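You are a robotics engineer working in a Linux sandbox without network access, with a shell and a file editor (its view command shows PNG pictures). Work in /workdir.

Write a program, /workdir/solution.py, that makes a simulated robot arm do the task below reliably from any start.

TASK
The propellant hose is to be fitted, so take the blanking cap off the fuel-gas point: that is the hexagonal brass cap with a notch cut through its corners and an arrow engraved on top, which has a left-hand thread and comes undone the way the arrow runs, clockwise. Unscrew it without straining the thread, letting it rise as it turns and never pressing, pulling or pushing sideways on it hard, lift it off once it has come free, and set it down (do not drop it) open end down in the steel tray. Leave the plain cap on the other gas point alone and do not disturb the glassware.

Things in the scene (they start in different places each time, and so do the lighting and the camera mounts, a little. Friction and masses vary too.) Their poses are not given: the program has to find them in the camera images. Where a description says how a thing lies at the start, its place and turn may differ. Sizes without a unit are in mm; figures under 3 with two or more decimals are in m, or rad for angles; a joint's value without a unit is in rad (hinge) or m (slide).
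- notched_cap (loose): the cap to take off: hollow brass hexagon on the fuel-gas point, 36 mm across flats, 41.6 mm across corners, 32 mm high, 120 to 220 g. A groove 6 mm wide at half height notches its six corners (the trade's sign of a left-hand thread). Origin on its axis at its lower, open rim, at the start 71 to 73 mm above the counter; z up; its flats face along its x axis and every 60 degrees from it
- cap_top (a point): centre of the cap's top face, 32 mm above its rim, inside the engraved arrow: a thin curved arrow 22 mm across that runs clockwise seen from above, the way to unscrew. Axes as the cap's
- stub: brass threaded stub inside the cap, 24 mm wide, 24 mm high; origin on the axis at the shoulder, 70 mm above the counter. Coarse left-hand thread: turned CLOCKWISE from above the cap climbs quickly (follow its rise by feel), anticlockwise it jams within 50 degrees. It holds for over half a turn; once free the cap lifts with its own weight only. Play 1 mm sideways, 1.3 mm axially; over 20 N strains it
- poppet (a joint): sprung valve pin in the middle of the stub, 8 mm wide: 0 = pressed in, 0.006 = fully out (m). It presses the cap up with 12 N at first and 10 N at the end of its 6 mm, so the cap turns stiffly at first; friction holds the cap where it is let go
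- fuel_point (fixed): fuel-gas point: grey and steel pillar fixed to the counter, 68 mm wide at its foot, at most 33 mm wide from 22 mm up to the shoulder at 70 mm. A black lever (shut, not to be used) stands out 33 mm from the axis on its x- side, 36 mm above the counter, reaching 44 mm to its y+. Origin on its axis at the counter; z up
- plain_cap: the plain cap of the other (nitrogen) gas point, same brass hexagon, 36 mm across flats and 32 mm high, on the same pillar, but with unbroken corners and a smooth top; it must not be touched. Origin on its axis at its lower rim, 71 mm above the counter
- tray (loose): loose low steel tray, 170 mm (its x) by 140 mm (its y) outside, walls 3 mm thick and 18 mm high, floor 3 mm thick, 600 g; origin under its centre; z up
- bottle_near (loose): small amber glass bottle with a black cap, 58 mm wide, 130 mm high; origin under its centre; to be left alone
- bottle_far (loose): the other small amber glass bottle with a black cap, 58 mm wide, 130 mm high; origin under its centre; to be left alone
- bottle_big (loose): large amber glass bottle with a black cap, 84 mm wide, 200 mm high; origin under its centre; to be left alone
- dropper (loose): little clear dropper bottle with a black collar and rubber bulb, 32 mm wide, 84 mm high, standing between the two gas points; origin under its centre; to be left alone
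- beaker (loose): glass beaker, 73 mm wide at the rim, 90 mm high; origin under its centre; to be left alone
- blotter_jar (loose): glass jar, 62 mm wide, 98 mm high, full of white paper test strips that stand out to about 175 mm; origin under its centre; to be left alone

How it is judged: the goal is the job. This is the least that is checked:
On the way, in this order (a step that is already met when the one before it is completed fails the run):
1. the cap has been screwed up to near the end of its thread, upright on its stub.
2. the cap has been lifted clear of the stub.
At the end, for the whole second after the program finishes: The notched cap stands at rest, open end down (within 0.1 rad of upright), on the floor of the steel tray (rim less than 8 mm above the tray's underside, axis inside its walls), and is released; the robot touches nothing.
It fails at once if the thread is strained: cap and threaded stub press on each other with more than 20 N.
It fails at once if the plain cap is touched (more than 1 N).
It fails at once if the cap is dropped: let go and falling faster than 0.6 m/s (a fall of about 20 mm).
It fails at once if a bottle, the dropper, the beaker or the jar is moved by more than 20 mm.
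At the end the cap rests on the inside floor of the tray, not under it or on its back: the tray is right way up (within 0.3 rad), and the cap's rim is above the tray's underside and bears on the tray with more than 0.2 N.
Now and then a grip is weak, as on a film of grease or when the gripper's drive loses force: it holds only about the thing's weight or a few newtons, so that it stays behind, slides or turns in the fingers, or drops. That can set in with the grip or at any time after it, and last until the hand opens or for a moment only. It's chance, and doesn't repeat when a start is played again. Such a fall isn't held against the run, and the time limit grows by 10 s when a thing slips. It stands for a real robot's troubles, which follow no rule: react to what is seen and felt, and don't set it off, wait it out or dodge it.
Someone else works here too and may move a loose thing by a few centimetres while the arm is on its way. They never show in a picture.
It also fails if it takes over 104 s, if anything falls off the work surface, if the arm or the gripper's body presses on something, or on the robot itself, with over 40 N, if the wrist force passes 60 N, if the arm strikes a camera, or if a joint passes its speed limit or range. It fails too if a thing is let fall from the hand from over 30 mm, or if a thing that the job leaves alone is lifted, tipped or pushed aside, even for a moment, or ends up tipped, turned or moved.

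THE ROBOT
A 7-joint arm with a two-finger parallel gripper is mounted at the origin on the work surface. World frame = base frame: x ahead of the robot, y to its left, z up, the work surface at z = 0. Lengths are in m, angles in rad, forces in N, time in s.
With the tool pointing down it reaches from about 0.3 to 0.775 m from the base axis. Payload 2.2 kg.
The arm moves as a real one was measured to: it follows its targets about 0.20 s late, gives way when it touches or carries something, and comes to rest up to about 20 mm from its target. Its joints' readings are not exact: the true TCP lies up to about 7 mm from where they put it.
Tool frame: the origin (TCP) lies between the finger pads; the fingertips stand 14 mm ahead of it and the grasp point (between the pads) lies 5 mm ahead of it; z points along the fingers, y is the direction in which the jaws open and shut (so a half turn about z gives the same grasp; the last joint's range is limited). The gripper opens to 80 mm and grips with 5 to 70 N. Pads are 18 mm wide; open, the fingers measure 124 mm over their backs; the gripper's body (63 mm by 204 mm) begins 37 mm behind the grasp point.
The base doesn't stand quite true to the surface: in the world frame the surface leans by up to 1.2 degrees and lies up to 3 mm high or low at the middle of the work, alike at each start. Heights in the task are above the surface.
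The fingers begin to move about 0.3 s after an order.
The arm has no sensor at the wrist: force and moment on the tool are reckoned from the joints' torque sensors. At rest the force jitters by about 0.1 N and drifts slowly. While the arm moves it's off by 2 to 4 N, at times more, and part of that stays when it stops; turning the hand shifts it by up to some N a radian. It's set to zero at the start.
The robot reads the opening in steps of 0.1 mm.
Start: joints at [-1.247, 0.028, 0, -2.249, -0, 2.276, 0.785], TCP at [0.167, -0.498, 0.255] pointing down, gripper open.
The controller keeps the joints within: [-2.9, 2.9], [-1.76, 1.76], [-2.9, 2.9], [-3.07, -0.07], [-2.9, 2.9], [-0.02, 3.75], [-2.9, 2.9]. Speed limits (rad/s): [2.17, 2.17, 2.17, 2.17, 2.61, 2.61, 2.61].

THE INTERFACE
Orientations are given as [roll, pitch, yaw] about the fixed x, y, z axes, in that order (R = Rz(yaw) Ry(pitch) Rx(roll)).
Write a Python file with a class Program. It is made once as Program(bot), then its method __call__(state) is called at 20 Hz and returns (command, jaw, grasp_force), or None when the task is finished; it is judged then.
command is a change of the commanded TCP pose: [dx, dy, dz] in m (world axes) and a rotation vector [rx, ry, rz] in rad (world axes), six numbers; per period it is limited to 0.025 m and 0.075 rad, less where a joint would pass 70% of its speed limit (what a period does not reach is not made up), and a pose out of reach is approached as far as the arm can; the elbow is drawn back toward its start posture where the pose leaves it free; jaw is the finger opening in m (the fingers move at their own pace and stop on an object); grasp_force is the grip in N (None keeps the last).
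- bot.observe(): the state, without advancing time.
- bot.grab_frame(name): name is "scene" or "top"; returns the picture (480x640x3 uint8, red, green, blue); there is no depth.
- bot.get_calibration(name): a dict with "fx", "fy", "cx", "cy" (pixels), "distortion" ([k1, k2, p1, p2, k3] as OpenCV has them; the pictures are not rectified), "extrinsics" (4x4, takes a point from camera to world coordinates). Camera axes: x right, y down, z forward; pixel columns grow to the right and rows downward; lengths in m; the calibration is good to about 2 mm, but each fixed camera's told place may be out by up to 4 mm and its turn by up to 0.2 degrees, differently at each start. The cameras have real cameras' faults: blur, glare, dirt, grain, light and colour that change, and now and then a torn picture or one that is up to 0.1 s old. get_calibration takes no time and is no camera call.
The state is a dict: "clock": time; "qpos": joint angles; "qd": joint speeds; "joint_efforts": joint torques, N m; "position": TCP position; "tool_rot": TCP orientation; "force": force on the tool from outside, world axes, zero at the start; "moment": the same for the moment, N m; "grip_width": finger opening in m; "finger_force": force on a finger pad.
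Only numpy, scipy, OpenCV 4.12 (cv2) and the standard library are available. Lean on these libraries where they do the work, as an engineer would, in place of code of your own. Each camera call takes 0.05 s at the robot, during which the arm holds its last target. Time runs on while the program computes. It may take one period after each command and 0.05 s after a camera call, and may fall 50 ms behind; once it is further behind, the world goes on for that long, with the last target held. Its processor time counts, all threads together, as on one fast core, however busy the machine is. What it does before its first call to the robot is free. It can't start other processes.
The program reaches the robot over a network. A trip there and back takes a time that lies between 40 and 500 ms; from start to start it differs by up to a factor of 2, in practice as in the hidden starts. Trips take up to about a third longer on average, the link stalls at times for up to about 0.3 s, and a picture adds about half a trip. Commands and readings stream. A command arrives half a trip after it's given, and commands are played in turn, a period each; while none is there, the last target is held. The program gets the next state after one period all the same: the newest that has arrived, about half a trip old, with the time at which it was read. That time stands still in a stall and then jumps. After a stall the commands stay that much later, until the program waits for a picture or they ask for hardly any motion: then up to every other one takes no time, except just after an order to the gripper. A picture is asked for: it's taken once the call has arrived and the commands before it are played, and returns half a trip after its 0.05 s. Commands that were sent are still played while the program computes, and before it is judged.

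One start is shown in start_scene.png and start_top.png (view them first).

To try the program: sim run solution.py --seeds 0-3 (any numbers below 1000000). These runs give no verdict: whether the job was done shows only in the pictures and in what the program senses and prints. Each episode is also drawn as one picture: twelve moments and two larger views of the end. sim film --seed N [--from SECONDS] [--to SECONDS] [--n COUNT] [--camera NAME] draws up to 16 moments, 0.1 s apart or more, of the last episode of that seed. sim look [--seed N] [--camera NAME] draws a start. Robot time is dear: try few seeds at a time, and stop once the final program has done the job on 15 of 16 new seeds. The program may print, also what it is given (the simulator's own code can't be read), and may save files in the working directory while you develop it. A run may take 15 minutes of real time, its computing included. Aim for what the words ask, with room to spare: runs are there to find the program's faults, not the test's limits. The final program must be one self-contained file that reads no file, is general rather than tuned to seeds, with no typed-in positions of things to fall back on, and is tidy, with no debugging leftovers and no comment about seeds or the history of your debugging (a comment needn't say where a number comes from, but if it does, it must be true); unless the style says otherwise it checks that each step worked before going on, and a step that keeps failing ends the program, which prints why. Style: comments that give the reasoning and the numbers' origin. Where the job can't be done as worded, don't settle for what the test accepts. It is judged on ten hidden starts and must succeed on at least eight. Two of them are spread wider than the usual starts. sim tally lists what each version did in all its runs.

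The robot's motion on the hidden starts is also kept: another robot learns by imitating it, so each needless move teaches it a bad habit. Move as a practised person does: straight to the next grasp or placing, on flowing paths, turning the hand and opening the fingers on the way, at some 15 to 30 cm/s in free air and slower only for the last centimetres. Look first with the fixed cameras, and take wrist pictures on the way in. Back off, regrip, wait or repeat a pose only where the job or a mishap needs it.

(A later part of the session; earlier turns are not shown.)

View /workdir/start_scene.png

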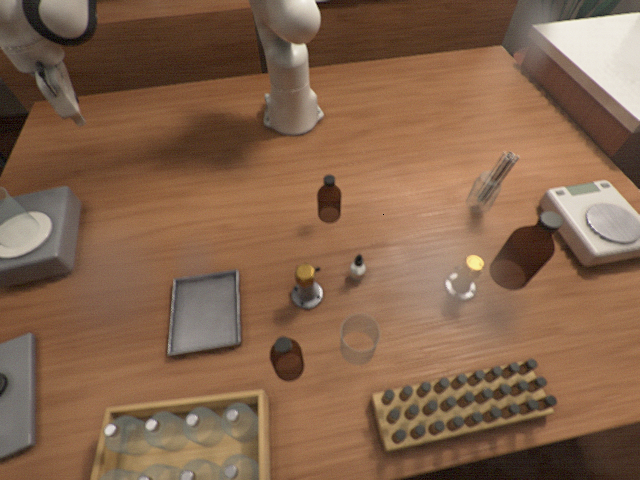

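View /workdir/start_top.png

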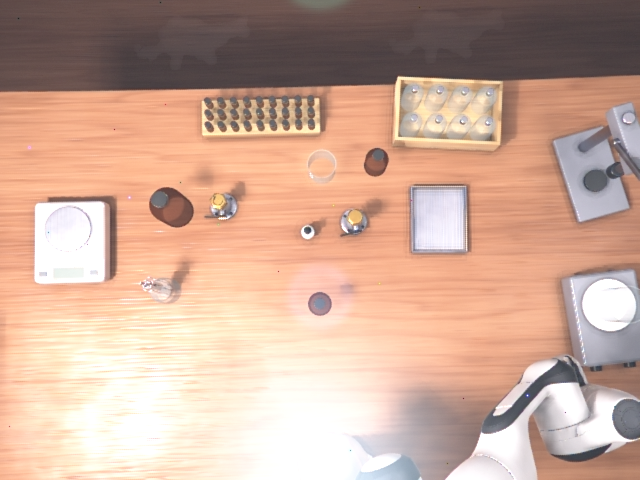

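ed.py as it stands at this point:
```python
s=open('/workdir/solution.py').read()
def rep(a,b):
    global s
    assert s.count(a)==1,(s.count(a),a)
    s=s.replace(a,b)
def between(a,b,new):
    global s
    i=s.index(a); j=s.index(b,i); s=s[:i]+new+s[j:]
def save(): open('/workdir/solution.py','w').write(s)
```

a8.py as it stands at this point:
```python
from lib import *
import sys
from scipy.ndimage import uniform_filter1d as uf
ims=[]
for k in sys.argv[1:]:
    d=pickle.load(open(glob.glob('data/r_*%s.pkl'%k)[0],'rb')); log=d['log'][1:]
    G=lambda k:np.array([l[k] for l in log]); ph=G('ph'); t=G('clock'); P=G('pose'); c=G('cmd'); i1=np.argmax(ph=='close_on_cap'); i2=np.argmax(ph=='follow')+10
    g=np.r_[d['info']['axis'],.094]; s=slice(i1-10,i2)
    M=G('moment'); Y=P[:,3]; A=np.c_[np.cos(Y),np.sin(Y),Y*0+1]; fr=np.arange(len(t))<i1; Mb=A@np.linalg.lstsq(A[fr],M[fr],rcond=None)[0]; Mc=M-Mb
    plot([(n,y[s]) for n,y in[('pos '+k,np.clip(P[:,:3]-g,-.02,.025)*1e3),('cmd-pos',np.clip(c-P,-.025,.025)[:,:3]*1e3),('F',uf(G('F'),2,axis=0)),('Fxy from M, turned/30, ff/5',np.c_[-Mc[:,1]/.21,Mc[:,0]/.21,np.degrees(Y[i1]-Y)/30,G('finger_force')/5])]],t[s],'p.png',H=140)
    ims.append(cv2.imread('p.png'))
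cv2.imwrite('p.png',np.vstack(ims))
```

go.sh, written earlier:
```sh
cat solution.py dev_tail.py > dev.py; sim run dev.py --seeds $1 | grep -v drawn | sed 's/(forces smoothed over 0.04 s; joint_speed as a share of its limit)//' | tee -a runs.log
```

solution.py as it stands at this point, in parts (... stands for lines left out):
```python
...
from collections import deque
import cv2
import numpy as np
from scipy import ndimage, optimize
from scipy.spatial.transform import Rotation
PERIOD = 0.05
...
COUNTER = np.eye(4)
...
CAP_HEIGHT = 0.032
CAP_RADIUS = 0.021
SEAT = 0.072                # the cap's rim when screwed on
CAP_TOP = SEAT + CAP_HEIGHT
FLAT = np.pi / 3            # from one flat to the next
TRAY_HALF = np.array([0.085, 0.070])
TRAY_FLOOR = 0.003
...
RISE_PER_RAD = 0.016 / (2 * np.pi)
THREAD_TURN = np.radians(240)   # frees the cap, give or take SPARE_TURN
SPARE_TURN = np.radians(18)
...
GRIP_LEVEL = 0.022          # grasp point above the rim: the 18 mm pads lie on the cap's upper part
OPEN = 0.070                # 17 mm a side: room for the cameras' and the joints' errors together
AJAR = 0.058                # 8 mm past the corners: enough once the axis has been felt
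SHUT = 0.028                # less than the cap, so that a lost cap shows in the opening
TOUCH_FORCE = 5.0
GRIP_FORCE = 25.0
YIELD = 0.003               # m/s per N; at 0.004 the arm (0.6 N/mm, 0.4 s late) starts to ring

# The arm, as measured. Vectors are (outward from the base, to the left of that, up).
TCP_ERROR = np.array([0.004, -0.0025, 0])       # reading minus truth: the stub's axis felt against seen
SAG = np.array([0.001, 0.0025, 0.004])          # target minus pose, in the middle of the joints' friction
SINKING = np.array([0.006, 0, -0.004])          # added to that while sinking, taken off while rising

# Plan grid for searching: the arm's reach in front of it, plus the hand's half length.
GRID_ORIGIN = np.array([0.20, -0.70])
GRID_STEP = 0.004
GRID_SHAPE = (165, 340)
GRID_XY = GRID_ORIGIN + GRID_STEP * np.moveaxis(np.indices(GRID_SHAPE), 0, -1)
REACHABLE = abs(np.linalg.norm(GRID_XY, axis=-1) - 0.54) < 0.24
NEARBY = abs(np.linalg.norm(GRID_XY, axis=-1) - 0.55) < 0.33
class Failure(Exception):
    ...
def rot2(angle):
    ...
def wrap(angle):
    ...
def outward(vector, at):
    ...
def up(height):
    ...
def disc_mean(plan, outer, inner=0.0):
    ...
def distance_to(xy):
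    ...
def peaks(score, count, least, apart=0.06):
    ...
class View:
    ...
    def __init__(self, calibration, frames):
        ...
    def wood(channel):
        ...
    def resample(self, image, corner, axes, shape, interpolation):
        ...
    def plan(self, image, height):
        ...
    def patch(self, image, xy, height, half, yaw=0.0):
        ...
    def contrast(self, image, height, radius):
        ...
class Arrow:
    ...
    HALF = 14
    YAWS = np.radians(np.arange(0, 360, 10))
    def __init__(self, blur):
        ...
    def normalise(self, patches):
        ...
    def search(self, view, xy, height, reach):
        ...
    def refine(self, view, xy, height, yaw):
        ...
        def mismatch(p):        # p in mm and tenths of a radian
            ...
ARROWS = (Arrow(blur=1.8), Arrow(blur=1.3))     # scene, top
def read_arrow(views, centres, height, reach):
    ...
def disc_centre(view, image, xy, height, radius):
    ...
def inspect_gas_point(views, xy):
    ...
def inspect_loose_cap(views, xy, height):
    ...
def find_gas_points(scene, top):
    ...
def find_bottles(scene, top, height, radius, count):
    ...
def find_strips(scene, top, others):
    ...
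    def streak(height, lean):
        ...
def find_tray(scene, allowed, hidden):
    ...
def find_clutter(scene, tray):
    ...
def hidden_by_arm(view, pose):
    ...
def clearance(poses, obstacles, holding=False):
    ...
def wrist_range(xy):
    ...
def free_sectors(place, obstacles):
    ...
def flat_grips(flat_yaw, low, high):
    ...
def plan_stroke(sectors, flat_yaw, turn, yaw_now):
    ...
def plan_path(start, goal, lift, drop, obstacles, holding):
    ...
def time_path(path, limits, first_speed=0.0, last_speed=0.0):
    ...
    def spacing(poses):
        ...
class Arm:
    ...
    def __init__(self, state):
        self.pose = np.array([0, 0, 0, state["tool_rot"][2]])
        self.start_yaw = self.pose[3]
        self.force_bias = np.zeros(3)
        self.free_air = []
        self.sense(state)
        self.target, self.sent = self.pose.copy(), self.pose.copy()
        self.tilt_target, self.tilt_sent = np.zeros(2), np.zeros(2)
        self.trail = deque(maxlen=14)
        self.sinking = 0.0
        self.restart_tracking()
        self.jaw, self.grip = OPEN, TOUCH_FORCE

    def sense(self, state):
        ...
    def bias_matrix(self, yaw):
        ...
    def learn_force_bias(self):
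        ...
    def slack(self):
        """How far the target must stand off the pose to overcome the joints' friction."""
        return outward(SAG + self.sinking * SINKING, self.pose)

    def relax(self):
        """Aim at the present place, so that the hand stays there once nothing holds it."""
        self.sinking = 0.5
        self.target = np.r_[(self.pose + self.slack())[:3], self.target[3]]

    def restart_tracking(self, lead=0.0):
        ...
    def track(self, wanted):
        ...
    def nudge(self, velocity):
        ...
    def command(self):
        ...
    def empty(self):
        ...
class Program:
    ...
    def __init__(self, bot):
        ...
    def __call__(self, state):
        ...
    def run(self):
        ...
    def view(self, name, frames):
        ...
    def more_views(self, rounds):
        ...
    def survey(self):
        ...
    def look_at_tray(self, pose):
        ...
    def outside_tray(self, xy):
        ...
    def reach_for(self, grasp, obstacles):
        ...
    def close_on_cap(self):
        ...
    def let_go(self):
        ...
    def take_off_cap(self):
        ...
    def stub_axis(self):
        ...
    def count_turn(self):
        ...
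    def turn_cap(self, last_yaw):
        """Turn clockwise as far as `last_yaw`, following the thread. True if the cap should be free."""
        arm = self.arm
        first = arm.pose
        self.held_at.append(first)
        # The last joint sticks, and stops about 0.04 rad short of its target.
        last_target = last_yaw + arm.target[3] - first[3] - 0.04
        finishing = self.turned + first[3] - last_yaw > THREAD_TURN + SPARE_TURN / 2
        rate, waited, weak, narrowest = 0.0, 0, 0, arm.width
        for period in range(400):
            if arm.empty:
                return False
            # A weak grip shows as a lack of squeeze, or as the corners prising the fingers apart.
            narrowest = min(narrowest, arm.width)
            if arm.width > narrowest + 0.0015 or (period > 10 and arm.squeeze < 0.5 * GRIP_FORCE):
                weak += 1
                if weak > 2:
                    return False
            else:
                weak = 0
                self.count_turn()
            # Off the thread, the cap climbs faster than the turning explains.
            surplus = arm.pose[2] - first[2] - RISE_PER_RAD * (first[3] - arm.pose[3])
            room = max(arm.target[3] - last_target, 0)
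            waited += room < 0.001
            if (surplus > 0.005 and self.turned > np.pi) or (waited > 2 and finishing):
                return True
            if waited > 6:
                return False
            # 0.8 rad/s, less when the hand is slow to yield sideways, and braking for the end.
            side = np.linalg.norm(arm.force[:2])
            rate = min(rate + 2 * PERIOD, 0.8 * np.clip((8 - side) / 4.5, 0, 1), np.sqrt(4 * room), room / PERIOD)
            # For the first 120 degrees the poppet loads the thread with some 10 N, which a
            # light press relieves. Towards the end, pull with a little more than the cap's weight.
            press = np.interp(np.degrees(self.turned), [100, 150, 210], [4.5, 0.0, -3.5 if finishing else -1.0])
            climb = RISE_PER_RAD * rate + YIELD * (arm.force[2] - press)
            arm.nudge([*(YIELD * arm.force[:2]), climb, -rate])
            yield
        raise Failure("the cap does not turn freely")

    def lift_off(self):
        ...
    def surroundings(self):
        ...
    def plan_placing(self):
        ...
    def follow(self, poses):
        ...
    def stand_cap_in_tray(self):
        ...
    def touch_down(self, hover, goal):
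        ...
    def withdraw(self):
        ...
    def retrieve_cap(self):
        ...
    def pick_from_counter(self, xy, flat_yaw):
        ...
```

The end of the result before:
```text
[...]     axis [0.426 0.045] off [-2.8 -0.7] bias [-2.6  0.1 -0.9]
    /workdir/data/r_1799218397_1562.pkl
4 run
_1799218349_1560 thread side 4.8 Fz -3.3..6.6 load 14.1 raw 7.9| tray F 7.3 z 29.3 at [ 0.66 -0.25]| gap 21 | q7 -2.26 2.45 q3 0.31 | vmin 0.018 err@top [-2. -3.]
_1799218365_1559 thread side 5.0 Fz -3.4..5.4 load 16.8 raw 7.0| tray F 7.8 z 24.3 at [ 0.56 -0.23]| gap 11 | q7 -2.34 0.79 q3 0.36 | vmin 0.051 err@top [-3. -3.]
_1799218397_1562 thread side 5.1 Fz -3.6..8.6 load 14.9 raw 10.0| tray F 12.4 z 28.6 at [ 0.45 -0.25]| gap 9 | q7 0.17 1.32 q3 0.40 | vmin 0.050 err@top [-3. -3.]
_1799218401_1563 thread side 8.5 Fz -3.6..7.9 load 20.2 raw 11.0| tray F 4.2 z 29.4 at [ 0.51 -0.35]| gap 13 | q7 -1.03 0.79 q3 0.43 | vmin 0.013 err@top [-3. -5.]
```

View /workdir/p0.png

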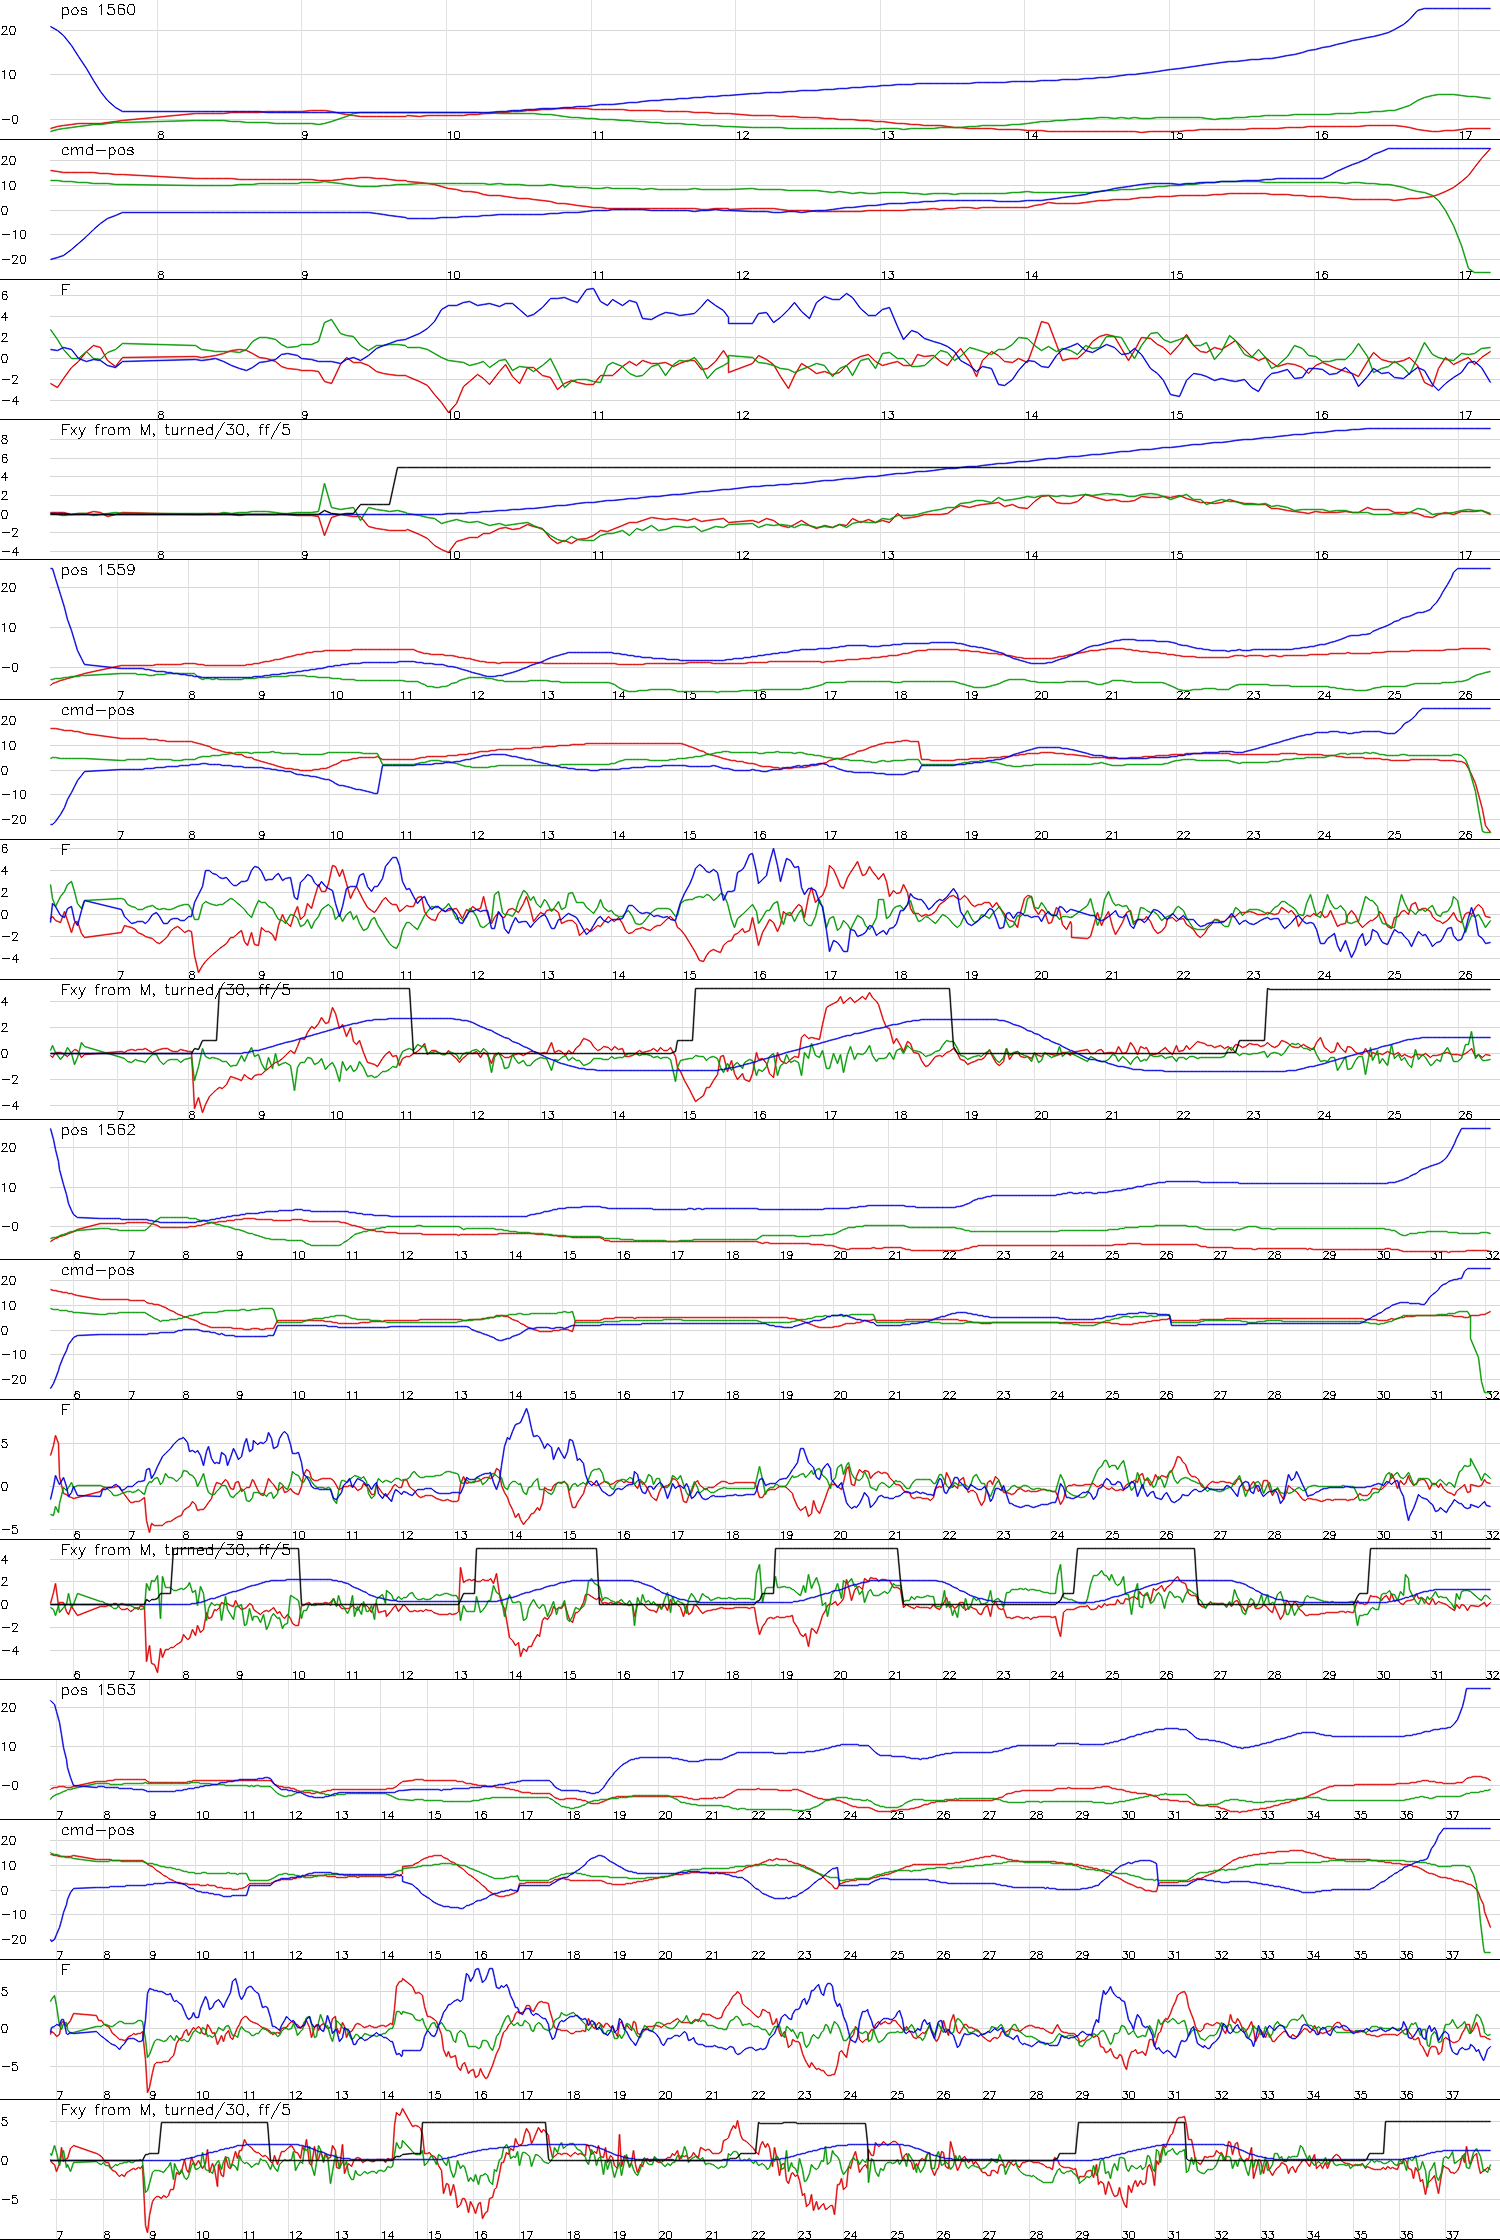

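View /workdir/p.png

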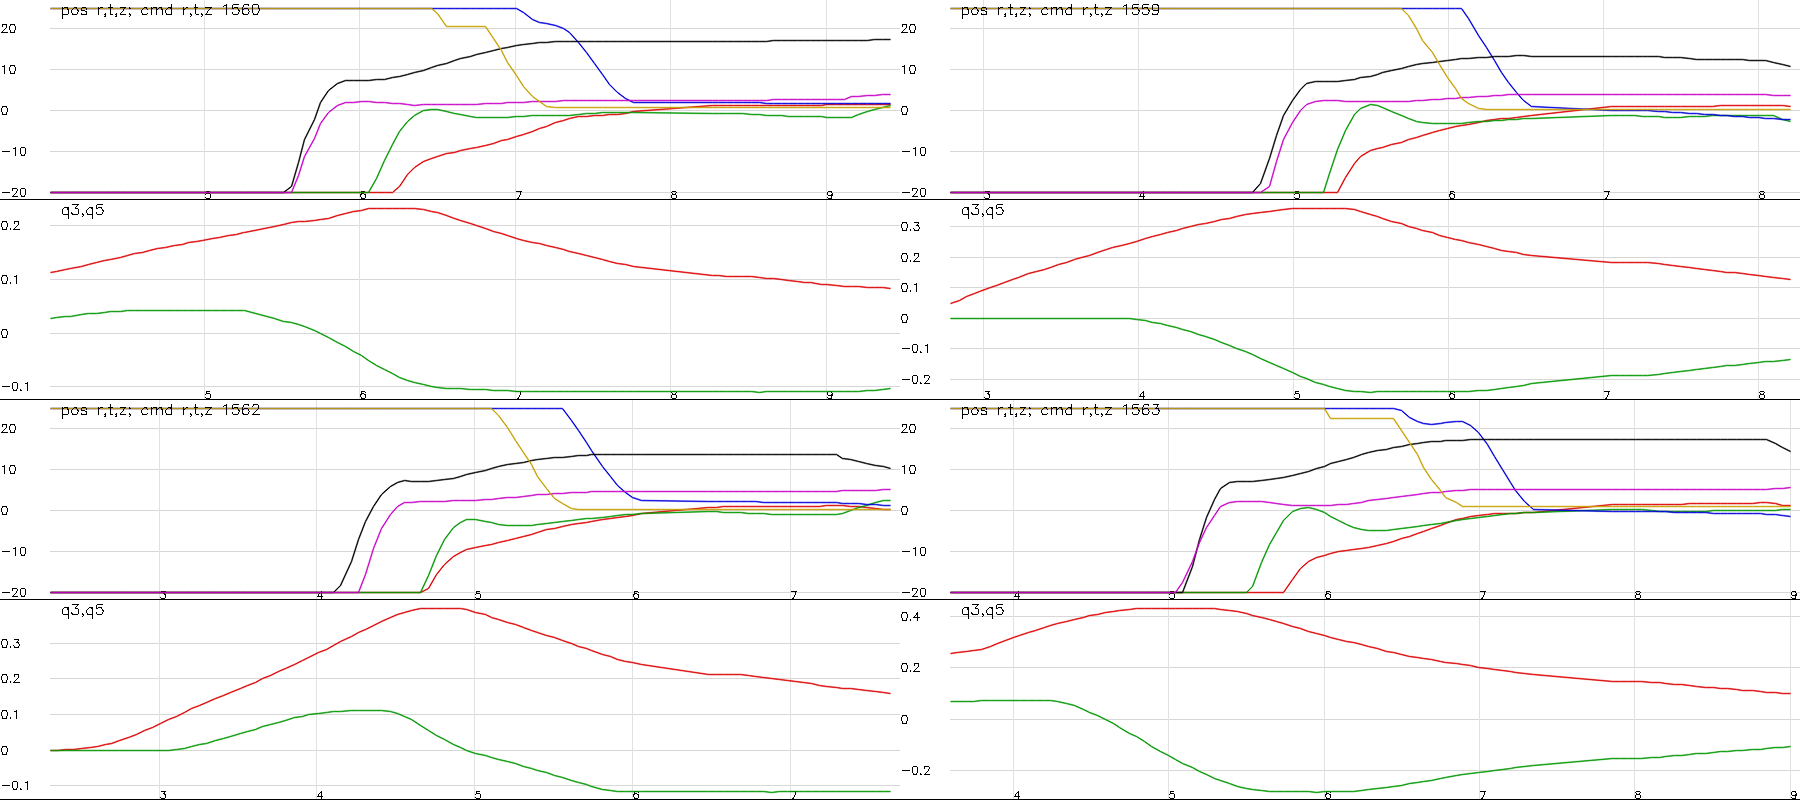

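```bash
cd /workdir; python3 - <<'E'
from ed import *
rep("SAG = np.array([0.001, 0.0025, 0.004])          # target minus pose,","SAG = np.array([0.002, 0.0025, 0.004])          # target minus reading,")
rep("        self.target, self.sent = self.pose.copy(), self.pose.copy()\n","        self.target = self.sent = self.pose + outward(TCP_ERROR, self.pose)\n")
rep("outward(SAG + self.sinking * SINKING, self.pose)","outward(TCP_ERROR + SAG + self.sinking * SINKING, self.pose)")
rep('''"""How far the target must stand off the pose to overcome the joints' friction."""''','''"""How far the target must stand off a pose for the arm to get there."""''')
rep("        self.sinking = 0.5\n        self.target = np.r_[(self.pose + self.slack())[:3]","        self.sinking = 0.6\n        self.target = np.r_[(self.pose + self.slack() + self.trim)[:3]")
rep('''        rate, waited, weak, narrowest''','''        # The arm came down onto the cap and now has to rise. Until its joints' friction has turned
        # round, that would push the cap outward, so draw the target in over the first half second.
        away = outward([1, 0, 0], first)
        arm.sinking = -0.5
        draw_in = np.clip((arm.target - first - arm.slack() - arm.trim) @ away, 0, 0.01) / 0.5 * away
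        rate, waited, weak, narrowest''')
rep("arm.nudge([*(YIELD * arm.force[:2]), climb, -rate])","arm.nudge([*(YIELD * arm.force[:2]), climb, -rate] - draw_in * (period < 10))")
rep("Until its joints' friction has turned\n        # round, that would push the cap outward, so","Until its joints' friction has turned\n        # round, it would bear outward on the cap, so")
save()
E
bash go.sh 35,38-44; python3 audit.py 8;  python3 a8.py $(ls data/r_* | tail -8 | head -3 | sed 's/.*_\([0-9]*\).pkl/\1/')
```

```text
seed 35: ran (42.56 s, 1.02 s of it while the program computed)
  peaks : {'wrist_N': 10.91, 'joint_speed': 0.45}; upsets: ['tray was moved 22 mm at 3.5 s']
  printed:
    Done: the cap stands in the tray.
    reach_for@0.0 take_off_cap@7.2 tray(True,24) close_on_cap@7.2(z94.5) turn_cap@9.0(0,w36.7) let_go@11.0(63,w36.3)(z92.9) reach_for@11.6 close_on_cap@13.2(z93.7) turn_cap@14.5(64,w36.6) let_go@16.4(119,w36.2)(z95.7) reach_for@17.2 close_on_cap@19.0(z96.6) turn_cap@20.5(124,w36.3) let_go@22.4(177,w36.0)(z98.0) reach_for@23.2 close_on_cap@25.0(z99.1) turn_cap@26.4(183,w36.7) let_go@28.4(238,w36.3)(z102.0) reach_for@29.1 close_on_cap@30.9(z105.1) turn_cap@32.4(243,w36.9) lift_off@33.6(266,w36.4) follow@34.4 tray(True,8) touch_down@37.5 let_go@39.3(266,w36.4)(z29.6) withdraw@39.9 end@40.9
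    axis [0.648 0.309] off [ 1.1 -0.3] bias [ 0.1 -1.3 -0.1]
    /workdir/data/r_1799218570_5432.pkl
seed 38: ran (23.55 s, 0.68 s of it while the program computed)
  peaks : {'wrist_N': 8.11, 'joint_speed': 0.38}; upsets: ['tray was moved 34 mm at 4.4 s']
  printed:
    Done: the cap stands in the tray.
    reach_for@0.0 take_off_cap@6.8 tray(True,32) close_on_cap@6.9(z95.3) turn_cap@8.6(-0,w36.2) lift_off@15.3(266,w35.9) follow@16.5 tray(True,8) touch_down@18.3 let_go@20.3(266,w35.9)(z27.1) withdraw@20.9 end@22.0
    axis [ 0.599 -0.139] off [-1.  -0.6] bias [ 0.  -0.8  0.5]
    /workdir/data/r_1799218532_5431.pkl
seed 39: ran (23.16 s, 0.53 s of it while the program computed)
  peaks : {'wrist_N': 9.14, 'joint_speed': 0.41}
  printed:
    Done: the cap stands in the tray.
    reach_for@0.0 take_off_cap@7.1 tray(True,0) close_on_cap@7.2(z96.3) turn_cap@8.7(0,w39.6) lift_off@15.3(264,w35.9) follow@16.5 tray(True,0) touch_down@18.0 let_go@19.9(264,w35.9)(z28.8) withdraw@20.5 end@21.6
    axis [ 0.432 -0.034] off [-2.6  1.2] bias [ 0.4  0.2 -0.3]
    /workdir/data/r_1799218527_5435.pkl
seed 40: ran (24.15 s, 0.57 s of it while the program computed)
  peaks : {'wrist_N': 7.82, 'joint_speed': 0.38}
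  printed:
    Done: the cap stands in the tray.
    reach_for@0.0 take_off_cap@7.5 tray(True,0) close_on_cap@7.5(z95.4) turn_cap@9.3(-0,w36.2) lift_off@15.9(270,w35.9) follow@16.7 tray(True,0) touch_down@18.6 let_go@20.6(270,w35.9)(z27.2) withdraw@21.3 end@22.4
    axis [ 0.581 -0.105] off [ 2.3 -1.3] bias [-0.2  1.   0.1]
    /workdir/data/r_1799218529_5433.pkl
seed 41: ran (25.57 s, 0.56 s of it while the program computed)
  peaks : {'wrist_N': 10.26, 'joint_speed': 0.32}; upsets: ['tray was moved 15 mm at 3.7 s']
  printed:
    Done: the cap stands in the tray.
    reach_for@0.0 take_off_cap@7.4 tray(True,16) close_on_cap@7.4(z95.7) turn_cap@9.4(-1,w36.3) lift_off@15.6(253,w35.9) follow@16.8 tray(True,18) touch_down@19.5 let_go@22.2(253,w35.9)(z15.7) withdraw@22.8 end@23.9
    axis [0.562 0.194] off [ 1.2 -4.6] bias [-0.5  1.7  0.2]
    /workdir/data/r_1799218605_7235.pkl
seed 42: ran (33.09 s, 0.48 s of it while the program computed)
  peaks : {'wrist_N': 8.7, 'joint_speed': 0.48}
  printed:
    Done: the cap stands in the tray.
    reach_for@0.0 take_off_cap@6.5 tray(True,0) close_on_cap@6.5(z95.2) turn_cap@8.1(0,w36.4) let_go@11.2(106,w36.0)(z98.2) reach_for@11.9 close_on_cap@14.3(z100.3) turn_cap@15.7(109,w37.4) let_go@18.9(225,w35.9)(z104.1) reach_for@19.6 close_on_cap@21.3(z102.3) turn_cap@22.7(228,w36.6) lift_off@24.2(269,w36.2) follow@25.0 tray(True,18) touch_down@27.9 let_go@29.9(269,w36.2)(z26.8) withdraw@30.4 end@31.6
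    axis [0.52  0.285] off [-2.2  0.4] bias [-0.1  0.8 -0.2]
    /workdir/data/r_1799218619_7312.pkl
seed 43: ran (27.95 s, 0.63 s of it while the program computed)
  peaks : {'wrist_N': 15.98, 'joint_speed': 0.34}
  printed:
    Done: the cap stands in the tray.
    reach_for@0.0 take_off_cap@6.9 tray(True,0) close_on_cap@7.0(z95.0) turn_cap@8.6(-0,w36.0) let_go@9.3(2,w35.9)(z91.6) reach_for@9.9 close_on_cap@11.9(z92.3) turn_cap@13.1(2,w39.8) lift_off@19.2(248,w39.2) follow@20.1 tray(True,8) touch_down@22.4 let_go@24.7(248,w39.2)(z23.9) withdraw@25.3 end@26.4
    axis [0.532 0.183] off [ 1.7 -3. ] bias [ 1.2  0.8 -0.3]
    /workdir/data/r_1799218618_7348.pkl
seed 44: ran (23.97 s, 0.58 s of it while the program computed)
  peaks : {'wrist_N': 13.47, 'joint_speed': 0.37}
  printed:
    Done: the cap stands in the tray.
    reach_for@0.0 take_off_cap@7.2 tray(True,0) close_on_cap@7.3(z95.6) turn_cap@9.1(-1,w36.0) lift_off@15.9(271,w35.8) follow@16.9 tray(True,0) touch_down@18.5 let_go@20.4(271,w35.8)(z27.6) withdraw@21.1 end@22.2
    axis [0.538 0.014] off [-4.5 -2.1] bias [0.8 2.2 0.4]
    /workdir/data/r_1799218631_9134.pkl
8 run
_1799218527_5435 thread side 4.8 Fz -4.7..9.4 load 12.1 raw 10.6| tray F 7.7 z 29.2 at [ 0.52 -0.22]| gap 21 | q7 -2.51 2.31 q3 0.17 | vmin 0.051 err@top [-0.  1.]
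_1799218529_5433 thread side 4.9 Fz -4.0..5.6 load 12.7 raw 6.8| tray F 8.9 z 27.4 at [ 0.45 -0.38]| gap 26 | q7 -2.45 2.21 q3 0.32 | vmin 0.044 err@top [0. 0.]
_1799218532_5431 thread side 4.9 Fz -7.8..6.1 load 11.8 raw 9.1| tray F 7.0 z 27.5 at [ 0.6  -0.44]| gap 26 | q7 -2.28 2.41 q3 0.33 | vmin 0.050 err@top [ 0. -0.]
_1799218570_5432 thread side 8.9 Fz -3.2..7.2 load 15.3 raw 10.5| tray F 8.4 z 29.9 at [ 0.51 -0.35]| gap 12 | q7 -1.04 0.79 q3 0.43 | vmin 0.044 err@top [ 1. -3.]
_1799218605_7235 thread side 6.5 Fz -3.6..6.6 load 15.5 raw 7.6| tray F 9.0 z 15.8 at [ 0.45 -0.36]| gap 49 | q7 -1.69 2.68 q3 0.37 | vmin 0.053 err@top [ 0. -1.]
_1799218618_7348 thread side 3.9 Fz -2.5..5.8 load 13.9 raw 7.3| tray F 18.6 z 24.2 at [ 0.36 -0.24]| gap 36 | q7 -1.72 2.68 q3 0.49 | vmin 0.051 err@top [-1.  0.]
_1799218619_7312 thread side 5.2 Fz -4.1..6.6 load 12.5 raw 8.4| tray F 9.7 z 27.1 at [ 0.47 -0.35]| gap 14 | q7 -1.62 0.79 q3 0.36 | vmin 0.037 err@top [-0. -1.]
_1799218631_9134 thread side 5.3 Fz -7.5..6.5 load 12.8 raw 9.8| tray F 14.3 z 27.9 at [ 0.54 -0.22]| gap 10 | q7 -2.11 2.60 q3 0.28 | vmin 0.052 err@top [-0.  1.]
```

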